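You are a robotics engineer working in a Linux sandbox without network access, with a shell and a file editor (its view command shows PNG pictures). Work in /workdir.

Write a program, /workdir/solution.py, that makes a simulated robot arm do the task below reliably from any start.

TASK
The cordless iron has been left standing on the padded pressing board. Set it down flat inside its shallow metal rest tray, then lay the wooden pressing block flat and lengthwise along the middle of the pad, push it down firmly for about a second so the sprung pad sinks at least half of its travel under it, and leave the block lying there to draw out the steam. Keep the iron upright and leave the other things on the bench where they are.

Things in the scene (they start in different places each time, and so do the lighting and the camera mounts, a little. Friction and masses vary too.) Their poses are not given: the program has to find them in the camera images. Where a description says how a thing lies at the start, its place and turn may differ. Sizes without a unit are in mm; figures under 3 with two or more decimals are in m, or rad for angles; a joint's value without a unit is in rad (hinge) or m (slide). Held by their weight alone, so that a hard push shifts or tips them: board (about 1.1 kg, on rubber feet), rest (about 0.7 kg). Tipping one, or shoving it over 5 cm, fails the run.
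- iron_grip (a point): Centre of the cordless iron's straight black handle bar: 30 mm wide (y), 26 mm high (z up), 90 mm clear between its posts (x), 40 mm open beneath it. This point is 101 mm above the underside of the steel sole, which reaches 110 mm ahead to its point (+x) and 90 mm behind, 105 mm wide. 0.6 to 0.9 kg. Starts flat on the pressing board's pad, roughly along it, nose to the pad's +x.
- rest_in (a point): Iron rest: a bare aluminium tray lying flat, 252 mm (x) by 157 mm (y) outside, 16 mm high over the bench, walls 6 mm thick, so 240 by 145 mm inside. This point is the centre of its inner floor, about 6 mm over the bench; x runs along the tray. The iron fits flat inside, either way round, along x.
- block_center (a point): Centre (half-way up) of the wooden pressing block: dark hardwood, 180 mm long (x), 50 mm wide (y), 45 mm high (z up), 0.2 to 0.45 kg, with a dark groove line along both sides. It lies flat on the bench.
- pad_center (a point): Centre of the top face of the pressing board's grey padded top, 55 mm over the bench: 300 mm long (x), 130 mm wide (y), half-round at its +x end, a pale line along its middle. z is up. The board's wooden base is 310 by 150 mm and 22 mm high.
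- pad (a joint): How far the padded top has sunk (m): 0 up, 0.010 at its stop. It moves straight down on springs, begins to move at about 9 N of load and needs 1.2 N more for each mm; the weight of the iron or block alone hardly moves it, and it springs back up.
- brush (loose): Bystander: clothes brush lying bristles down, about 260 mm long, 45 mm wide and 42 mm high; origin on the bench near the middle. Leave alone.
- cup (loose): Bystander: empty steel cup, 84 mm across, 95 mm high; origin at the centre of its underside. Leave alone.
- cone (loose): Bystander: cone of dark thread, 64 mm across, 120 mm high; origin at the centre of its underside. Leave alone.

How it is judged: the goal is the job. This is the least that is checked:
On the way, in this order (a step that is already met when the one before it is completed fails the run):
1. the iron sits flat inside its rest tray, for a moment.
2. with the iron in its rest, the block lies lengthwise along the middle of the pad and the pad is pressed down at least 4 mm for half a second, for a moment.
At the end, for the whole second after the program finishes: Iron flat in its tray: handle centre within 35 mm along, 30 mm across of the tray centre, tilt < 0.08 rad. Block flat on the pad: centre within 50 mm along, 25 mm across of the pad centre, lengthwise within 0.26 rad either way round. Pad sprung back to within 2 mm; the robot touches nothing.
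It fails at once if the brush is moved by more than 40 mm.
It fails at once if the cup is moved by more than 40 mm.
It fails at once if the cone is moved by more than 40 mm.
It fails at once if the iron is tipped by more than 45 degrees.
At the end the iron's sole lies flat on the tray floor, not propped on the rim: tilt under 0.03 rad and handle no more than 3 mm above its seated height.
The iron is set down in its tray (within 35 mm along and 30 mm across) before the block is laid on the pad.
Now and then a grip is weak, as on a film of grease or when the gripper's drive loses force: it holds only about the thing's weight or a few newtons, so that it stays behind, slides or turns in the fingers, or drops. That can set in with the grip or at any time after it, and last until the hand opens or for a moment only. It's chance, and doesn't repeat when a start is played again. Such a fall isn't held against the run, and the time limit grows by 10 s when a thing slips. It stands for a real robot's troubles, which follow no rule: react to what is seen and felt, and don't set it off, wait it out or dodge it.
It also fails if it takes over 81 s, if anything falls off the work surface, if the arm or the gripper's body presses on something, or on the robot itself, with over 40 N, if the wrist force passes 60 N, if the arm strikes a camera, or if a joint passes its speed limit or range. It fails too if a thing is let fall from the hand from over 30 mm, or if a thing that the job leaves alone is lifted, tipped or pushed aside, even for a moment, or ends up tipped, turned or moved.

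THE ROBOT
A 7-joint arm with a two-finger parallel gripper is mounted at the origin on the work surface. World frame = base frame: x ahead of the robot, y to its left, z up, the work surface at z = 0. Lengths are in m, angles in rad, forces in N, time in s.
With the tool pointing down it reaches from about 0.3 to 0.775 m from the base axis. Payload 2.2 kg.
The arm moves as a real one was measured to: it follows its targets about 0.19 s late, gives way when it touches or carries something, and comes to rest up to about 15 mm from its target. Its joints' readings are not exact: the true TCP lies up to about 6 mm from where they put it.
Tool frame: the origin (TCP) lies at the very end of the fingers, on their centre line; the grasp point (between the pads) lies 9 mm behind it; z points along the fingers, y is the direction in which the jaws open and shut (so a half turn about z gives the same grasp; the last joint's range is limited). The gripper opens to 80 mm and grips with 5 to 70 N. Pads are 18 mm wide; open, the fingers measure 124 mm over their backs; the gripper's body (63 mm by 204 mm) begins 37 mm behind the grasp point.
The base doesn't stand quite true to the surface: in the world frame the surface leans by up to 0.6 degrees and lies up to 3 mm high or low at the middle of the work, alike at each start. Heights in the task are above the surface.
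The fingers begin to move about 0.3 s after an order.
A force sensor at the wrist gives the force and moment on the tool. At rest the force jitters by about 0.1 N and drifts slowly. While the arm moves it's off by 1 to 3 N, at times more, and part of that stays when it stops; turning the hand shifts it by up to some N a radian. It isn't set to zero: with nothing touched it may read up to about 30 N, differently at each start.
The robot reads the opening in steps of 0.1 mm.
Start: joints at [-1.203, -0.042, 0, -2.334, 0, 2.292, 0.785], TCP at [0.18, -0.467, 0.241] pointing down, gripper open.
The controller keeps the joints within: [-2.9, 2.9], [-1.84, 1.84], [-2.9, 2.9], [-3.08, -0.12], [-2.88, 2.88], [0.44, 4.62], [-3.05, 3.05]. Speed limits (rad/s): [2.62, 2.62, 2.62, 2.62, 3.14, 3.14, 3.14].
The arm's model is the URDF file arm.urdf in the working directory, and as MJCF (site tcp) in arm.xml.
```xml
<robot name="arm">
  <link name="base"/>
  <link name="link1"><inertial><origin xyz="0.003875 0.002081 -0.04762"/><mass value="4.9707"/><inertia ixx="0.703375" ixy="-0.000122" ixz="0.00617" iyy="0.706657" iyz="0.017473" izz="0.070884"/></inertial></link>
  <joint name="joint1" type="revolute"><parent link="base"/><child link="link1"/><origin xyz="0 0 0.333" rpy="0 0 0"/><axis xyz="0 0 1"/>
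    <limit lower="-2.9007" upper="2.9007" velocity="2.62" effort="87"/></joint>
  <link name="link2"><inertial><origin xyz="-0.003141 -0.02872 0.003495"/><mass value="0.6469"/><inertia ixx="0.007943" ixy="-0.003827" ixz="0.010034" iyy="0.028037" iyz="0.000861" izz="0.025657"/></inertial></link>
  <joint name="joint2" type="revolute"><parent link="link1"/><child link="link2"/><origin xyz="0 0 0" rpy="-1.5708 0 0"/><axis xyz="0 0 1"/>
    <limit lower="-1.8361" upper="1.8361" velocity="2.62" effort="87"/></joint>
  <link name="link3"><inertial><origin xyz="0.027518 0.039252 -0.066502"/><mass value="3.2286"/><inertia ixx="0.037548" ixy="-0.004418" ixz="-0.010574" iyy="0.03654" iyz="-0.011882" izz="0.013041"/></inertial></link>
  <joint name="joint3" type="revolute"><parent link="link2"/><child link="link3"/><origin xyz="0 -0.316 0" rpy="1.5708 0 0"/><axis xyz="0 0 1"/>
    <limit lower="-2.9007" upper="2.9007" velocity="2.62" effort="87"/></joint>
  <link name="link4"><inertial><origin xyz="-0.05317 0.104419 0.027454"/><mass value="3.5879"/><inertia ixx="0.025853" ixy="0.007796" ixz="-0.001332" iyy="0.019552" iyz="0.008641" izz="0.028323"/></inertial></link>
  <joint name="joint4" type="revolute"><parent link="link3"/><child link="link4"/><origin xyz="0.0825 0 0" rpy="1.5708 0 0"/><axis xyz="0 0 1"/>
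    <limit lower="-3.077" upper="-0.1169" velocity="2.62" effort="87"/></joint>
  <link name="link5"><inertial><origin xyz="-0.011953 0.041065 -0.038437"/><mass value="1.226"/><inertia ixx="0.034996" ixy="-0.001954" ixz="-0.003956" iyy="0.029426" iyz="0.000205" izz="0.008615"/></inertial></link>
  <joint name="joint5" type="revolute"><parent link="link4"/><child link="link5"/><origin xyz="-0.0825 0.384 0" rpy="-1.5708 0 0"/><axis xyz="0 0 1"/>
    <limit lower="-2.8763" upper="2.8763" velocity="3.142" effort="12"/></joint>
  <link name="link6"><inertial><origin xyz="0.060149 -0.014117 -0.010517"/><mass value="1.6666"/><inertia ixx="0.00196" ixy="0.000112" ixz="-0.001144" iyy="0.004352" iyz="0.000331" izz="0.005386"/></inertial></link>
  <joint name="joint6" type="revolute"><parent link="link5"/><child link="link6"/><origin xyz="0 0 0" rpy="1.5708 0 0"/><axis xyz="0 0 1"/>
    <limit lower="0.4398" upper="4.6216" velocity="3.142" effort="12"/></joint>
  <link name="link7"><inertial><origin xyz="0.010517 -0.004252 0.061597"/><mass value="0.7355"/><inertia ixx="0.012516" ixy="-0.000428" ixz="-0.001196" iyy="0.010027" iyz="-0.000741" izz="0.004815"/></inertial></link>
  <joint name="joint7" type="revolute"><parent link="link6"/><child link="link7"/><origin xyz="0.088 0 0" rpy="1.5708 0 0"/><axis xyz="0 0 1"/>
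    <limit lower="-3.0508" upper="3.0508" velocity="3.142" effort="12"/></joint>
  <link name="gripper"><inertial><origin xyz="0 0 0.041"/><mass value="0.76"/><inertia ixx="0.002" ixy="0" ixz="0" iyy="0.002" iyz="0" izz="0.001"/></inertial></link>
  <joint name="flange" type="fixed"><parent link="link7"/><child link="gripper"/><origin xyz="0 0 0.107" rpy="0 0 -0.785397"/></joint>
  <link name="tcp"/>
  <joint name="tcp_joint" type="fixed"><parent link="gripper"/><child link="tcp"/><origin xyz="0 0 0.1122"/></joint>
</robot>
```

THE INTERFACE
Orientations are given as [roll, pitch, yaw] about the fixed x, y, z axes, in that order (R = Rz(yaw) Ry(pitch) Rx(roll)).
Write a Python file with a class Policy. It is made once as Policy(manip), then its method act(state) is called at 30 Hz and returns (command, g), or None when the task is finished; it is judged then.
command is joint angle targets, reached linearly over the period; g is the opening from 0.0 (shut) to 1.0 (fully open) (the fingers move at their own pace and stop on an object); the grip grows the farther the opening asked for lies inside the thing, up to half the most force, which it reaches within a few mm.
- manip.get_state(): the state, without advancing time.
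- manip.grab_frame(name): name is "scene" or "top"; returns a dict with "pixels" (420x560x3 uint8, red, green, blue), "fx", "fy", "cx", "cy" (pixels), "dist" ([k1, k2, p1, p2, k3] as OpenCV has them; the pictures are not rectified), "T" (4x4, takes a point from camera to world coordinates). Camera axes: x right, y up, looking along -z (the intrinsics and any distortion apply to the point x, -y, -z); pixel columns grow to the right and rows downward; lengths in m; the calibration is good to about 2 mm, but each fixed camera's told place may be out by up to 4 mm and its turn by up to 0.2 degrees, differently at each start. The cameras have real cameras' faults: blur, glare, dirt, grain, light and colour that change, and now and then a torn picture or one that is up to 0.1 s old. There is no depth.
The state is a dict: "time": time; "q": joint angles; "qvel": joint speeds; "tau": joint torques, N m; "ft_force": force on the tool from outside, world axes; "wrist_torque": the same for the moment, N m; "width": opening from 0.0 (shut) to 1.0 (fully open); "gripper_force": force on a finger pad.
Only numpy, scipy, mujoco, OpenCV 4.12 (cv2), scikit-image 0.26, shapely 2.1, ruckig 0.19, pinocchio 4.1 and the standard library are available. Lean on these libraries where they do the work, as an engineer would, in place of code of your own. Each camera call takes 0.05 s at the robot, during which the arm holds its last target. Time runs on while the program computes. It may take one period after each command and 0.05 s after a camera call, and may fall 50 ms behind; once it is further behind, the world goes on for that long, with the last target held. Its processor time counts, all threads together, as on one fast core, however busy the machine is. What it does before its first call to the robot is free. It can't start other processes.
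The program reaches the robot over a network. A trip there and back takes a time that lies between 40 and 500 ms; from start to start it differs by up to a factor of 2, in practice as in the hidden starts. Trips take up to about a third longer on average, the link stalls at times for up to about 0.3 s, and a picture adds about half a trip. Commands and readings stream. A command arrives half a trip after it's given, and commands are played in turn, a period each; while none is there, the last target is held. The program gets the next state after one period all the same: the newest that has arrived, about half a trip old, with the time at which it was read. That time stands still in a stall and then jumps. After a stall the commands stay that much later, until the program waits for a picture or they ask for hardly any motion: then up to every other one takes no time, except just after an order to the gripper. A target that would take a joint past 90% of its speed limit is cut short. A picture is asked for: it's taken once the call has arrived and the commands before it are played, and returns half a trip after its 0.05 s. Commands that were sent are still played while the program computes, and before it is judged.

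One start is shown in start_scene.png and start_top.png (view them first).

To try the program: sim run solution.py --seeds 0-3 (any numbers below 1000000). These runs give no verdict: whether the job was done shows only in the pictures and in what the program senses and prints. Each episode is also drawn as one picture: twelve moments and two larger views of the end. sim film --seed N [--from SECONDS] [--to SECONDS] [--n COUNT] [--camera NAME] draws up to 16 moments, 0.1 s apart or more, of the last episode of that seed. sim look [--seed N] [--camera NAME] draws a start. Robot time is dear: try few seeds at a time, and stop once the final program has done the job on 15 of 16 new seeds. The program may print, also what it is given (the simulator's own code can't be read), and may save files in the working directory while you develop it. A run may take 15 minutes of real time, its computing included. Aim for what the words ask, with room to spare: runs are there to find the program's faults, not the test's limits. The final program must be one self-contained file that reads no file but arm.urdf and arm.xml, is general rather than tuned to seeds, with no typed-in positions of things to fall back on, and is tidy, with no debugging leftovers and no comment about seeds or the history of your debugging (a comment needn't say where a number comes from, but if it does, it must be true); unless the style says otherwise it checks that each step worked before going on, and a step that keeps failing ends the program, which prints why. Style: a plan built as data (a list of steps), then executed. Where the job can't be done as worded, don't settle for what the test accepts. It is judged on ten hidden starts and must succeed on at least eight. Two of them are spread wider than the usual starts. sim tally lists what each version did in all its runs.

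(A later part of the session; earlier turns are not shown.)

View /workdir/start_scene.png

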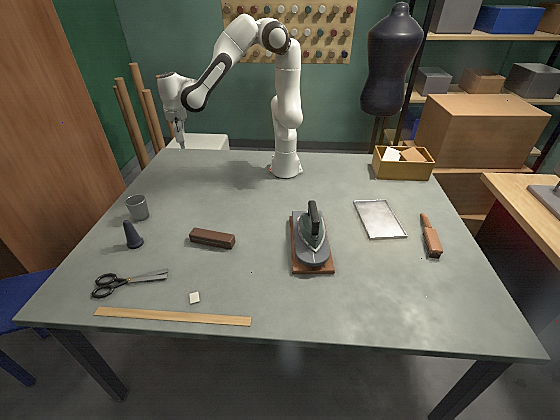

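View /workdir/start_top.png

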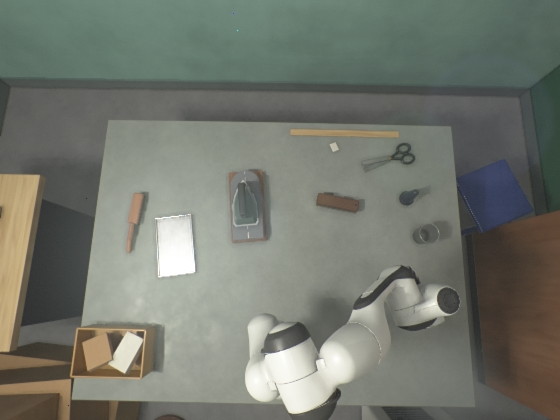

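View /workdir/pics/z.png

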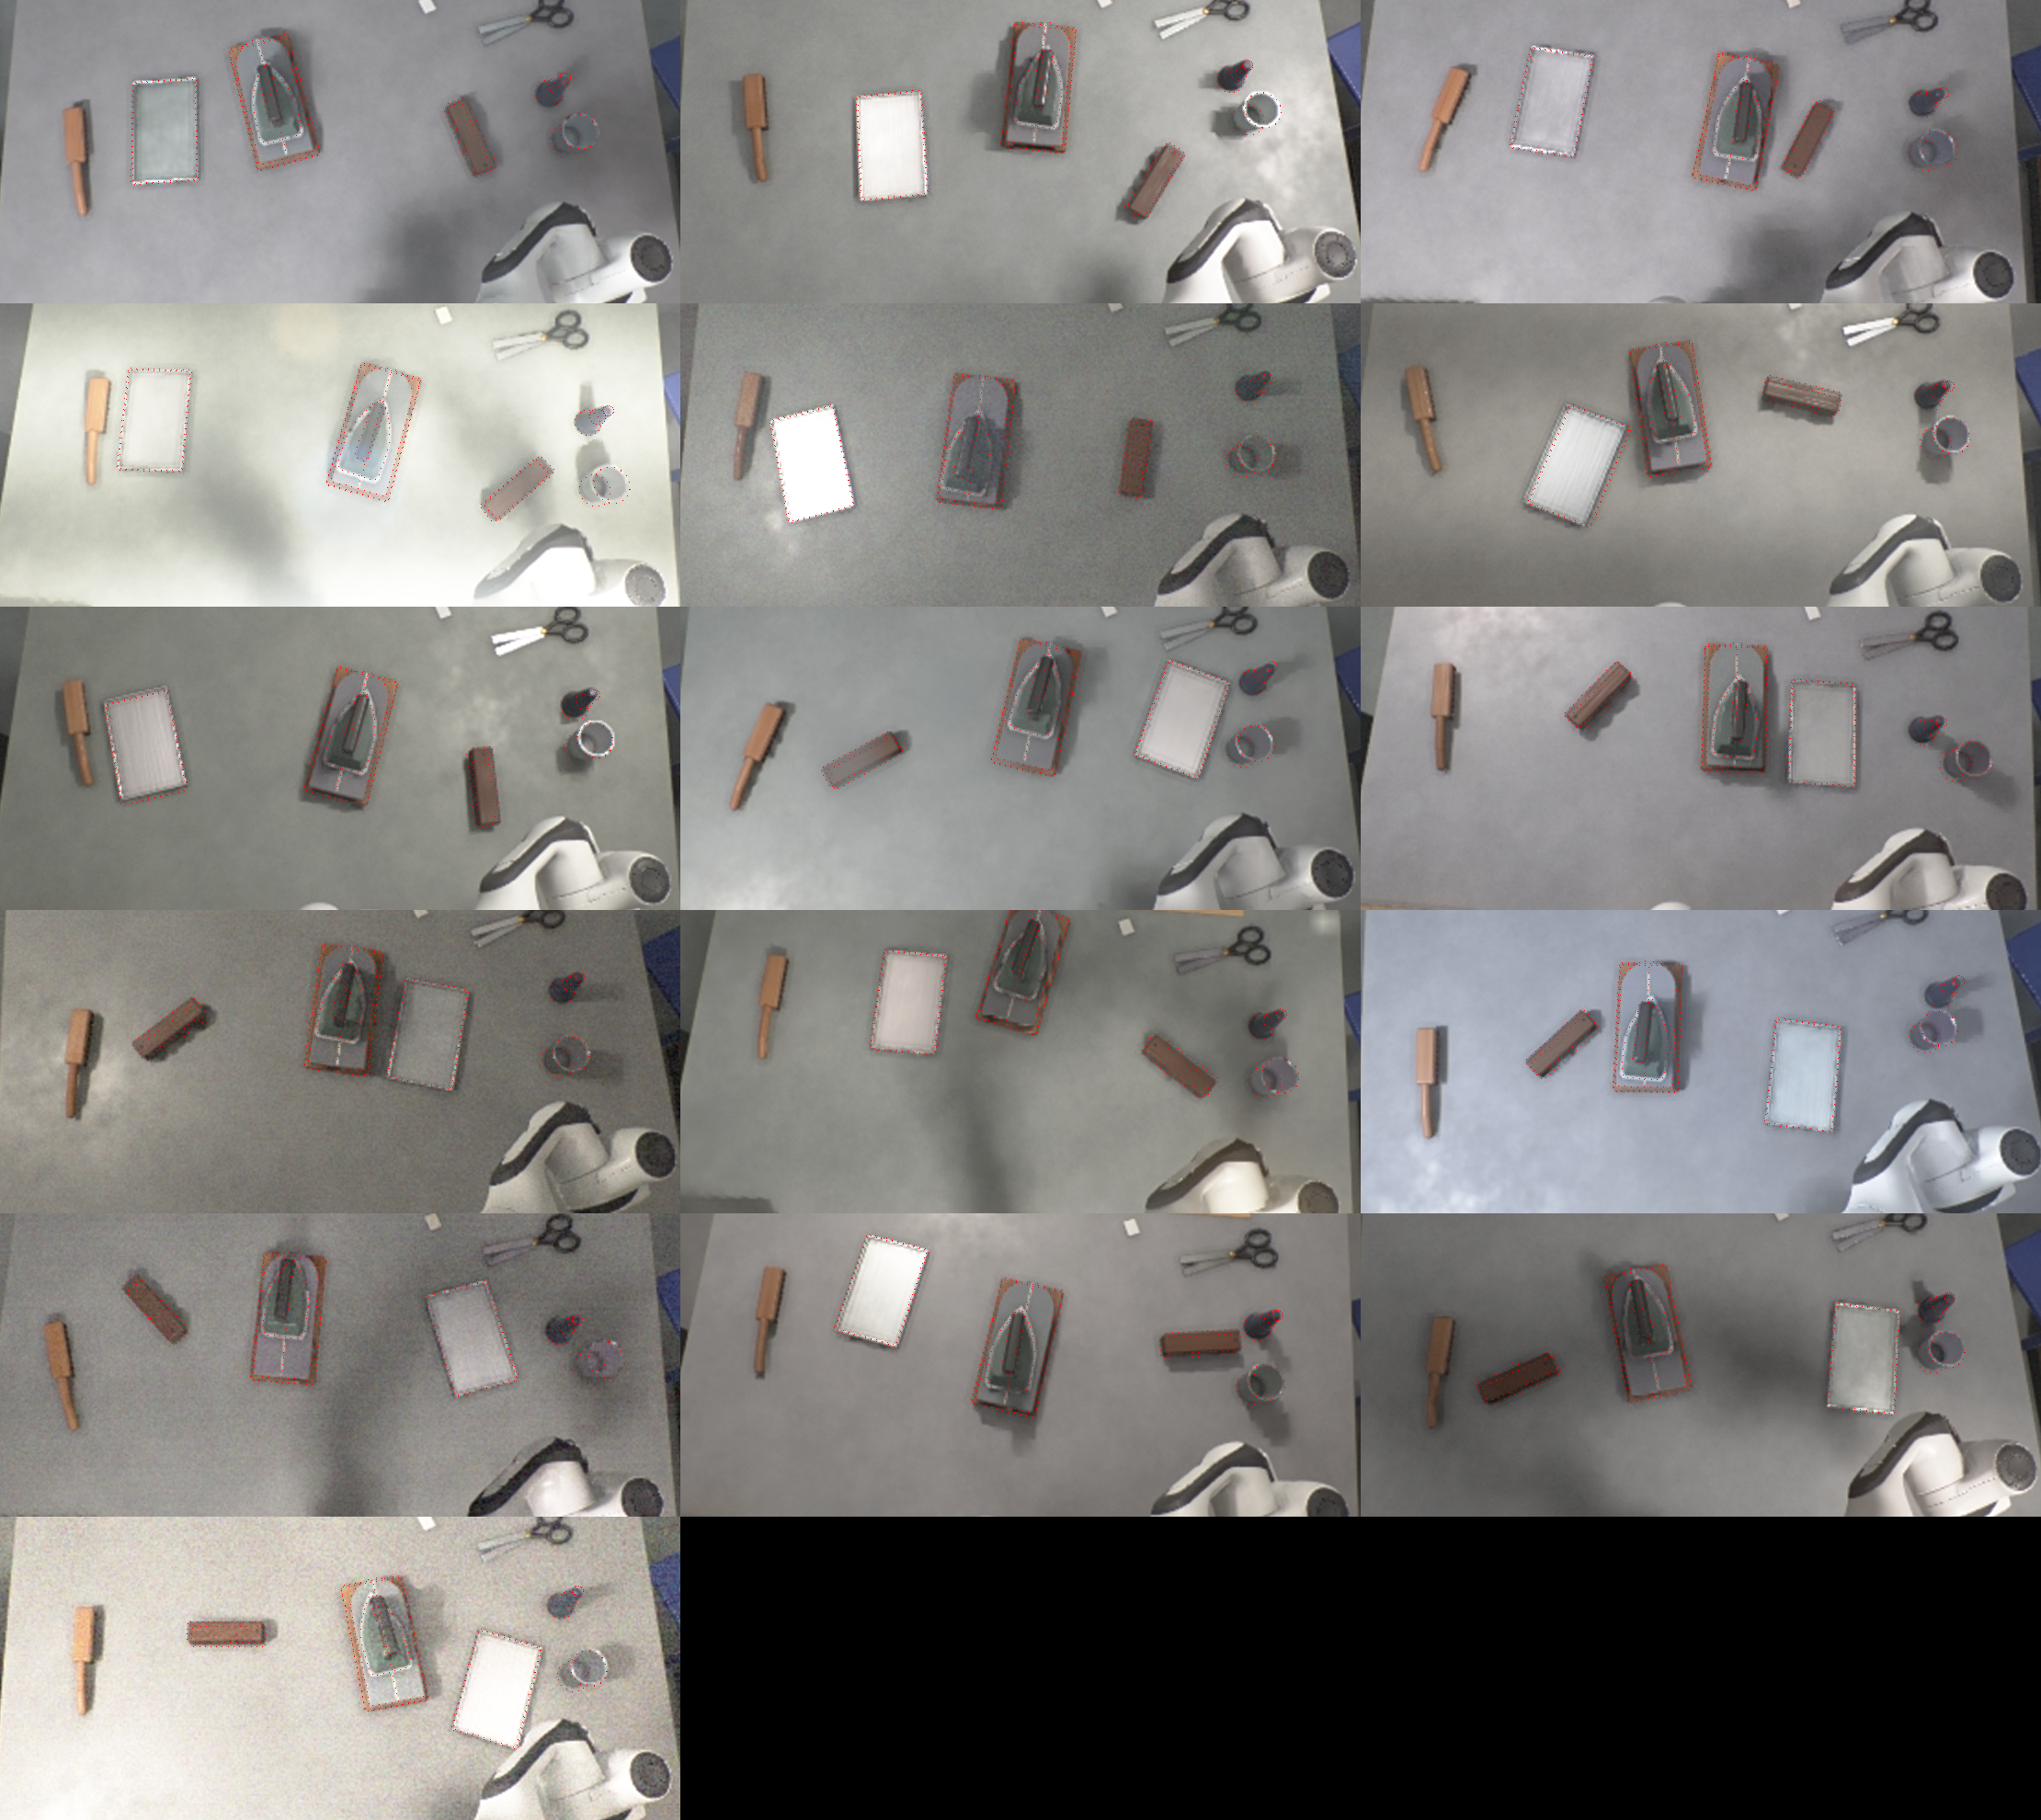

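```bash
cd /workdir; cat > hook.py <<'E'

import pickle as _pk, os as _os, time as _tm
np.set_printoptions(suppress=True,precision=3,linewidth=200)
_P=Policy
class _M:
    def __init__(s,m): s.m=m; s.fr=[]
    def grab_frame(s,n):
        f=s.m.grab_frame(n); s.fr.append((n,f)); return f
class Policy(_P):
    def __init__(s,m):
        s.mm=_M(m); _P.__init__(s,s.mm); s.log=[]; s.tag='%d'%(_tm.time()*1000%1e9)+'_%d'%_os.getpid(); print('TAG',s.tag)
        j=s.job; old=j.eyes.relocate
        def rel(name,e,sup):
            p=old(name,e,sup); j.poses[name]=p
            print('   saw',name,p,'score %.2f/%.2f'%(match(j.eyes.views,SHAPES[name],p[None])[0],j.eyes.first_scores[name]),'rel',np.array(j.relative(name,'tray' if name=='iron' else 'board')))
            return p
        j.eyes.relocate=rel
        ol=j.arm.lower_until
        def lu(*a,**k):
            r=yield from ol(*a,**k); print('   %.1f lowered'%j.arm.state['time'],r,'z %.4f'%j.arm.actual[2],'xy err',(j.arm.actual-j.arm.goal)[:2]*1e3,'w %.1f'%(j.arm.width*1e3)); return r
        j.arm.lower_until=lu
    def act(s,st):
        r=_P.act(s,st); a=s.job.arm
        s.log.append(np.r_[st['time'],a.goal,a.actual,a.trim,st['ft_force'],st['wrist_torque'],a.width,a.opening,st['gripper_force']])
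        if len(s.log)==2: print({k:v[[0,1,5]] for k,v in s.job.poses.items()})
        if len(s.log)%150==0: _pk.dump(np.array(s.log),open('/workdir/data/log%s.pkl'%s.tag,'wb'))
        if r is None:
            _pk.dump(np.array(s.log),open('/workdir/data/log%s.pkl'%s.tag,'wb'))
            _pk.dump(s.mm.fr,open('/workdir/data/fr%s.pkl'%s.tag,'wb'))
        return r
E
cat > show.py <<'E'
import pickle,numpy as np,sys
np.set_printoptions(suppress=True,linewidth=220,precision=1,floatmode='fixed',sign=' ')
L=pickle.load(open('data/log%s.pkl'%sys.argv[1],'rb')); a,b,k=map(float,sys.argv[2:5])
for r in L[::int(k)]:
    if a<=r[0]<=b: print('%.2f'%r[0],(r[[1,2,3,6]]*1e3).round().astype(int),(r[7:13]-r[1:7])*1e3,'F',r[19:22]-L[0,19:22],'M',((r[22:25]-L[0,22:25])*100).round().astype(int),'w %.1f %.0f g %.1f'%(r[25]*1e3,r[26]*1e3,r[27]))
E
cat solution.py hook.py > dev.py; sim run dev.py --seeds 0-1
```

```text
seed 0: ran (61.11 s, 4.26 s of it while the program computed)
  peaks (forces smoothed over 0.04 s; joint_speed as a share of its limit): {'wrist_N': 9.54, 'joint_speed': 0.59}
  printed:
    TAG 217599399_6817
      0.0 s  find the things
      0.0 s  rest the iron in its tray
    {'board': array([ 0.577, -0.065, -0.247]), 'iron': array([ 0.584, -0.067, -0.287]), 'tray': array([ 0.541, -0.408, -0.4  ]), 'block': array([ 0.454,  0.342, -1.071]), 'cone': array([ 0.625, -0.59 ,  0.   ]), 'cup': array([ 0.46 , -0.545,  0.   ])}
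       13.5 lowered True z 0.0951 xy err [0.157 0.389] w 29.6
     17.3 s  failed: the iron is not to be seen
     20.1 s  failed while recovering: the iron is not to be seen
     22.9 s  failed while recovering: the iron is not to be seen
     25.7 s  failed while recovering: the iron is not to be seen
       saw iron [ 0.495 -0.398  0.094  0.438  0.056 -0.422] score 0.18/0.40 rel [-0.047 -0.008 -0.022]
     28.4 s  rest the iron in its tray
       43.8 lowered True z 0.0924 xy err [ 2.924 -2.996] w 20.2
     47.7 s  failed: the iron is not to be seen
     50.5 s  failed while recovering: the iron is not to be seen
     53.3 s  failed while recovering: the iron is not to be seen
     56.0 s  failed while recovering: the iron is not to be seen
     58.7 s  failed while recovering: the iron is not to be seen
     58.7 s  giving up, cannot recover
seed 1: ran (74.32 s, 2.12 s of it while the program computed)
  peaks (forces smoothed over 0.04 s; joint_speed as a share of its limit): {'wrist_N': 24.03, 'joint_speed': 0.55}
  printed:
    TAG 217599465_6816
      0.0 s  find the things
      0.0 s  rest the iron in its tray
    {'board': array([0.59 , 0.144, 0.231]), 'iron': array([0.567, 0.137, 0.213]), 'tray': array([0.527, 0.405, 0.031]), 'block': array([ 0.483, -0.318,  0.33 ]), 'cone': array([ 0.59 , -0.525,  0.   ]), 'cup': array([ 0.47, -0.55,  0.  ])}
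       14.2 lowered True z 0.0957 xy err [1.162 0.139] w 29.6
       saw iron [ 0.507  0.389  0.105  0.264 -0.126  0.027] score 0.22/0.39 rel [-0.02  -0.015 -0.005]
     18.0 s  rest the iron in its tray
       31.6 lowered True z 0.0969 xy err [3.795 3.126] w 30.3
       saw iron [0.526 0.388 0.107 0.    0.    0.067] score 0.17/0.39 rel [-0.002 -0.017  0.036]
     35.5 s  rest the iron in its tray
     44.4 s  failed: the iron slipped out of the fingers
       saw iron [0.528 0.395 0.107 0.    0.    0.048] score 0.22/0.39 rel [ 0.001 -0.01   0.017]
     47.4 s  lay the block on the pad
       61.2 lowered True z 0.0766 xy err [2.382 0.915] w 49.6
     62.3 s  press the block
       65.5 lowered True z 0.0999 xy err [-3.576 -0.975] w 0.5
    pressed with 23 N; the pad sank 11 mm
       saw block [0.595 0.151 0.077 0.    0.    0.246] score 0.38/0.49 rel [0.006 0.006 0.016]
     72.2 s  done
seed 0 drawn, picture: /workdir/pics/film_19_0.png
seed 1 drawn, picture: /workdir/pics/film_19_1.png
2 run
```

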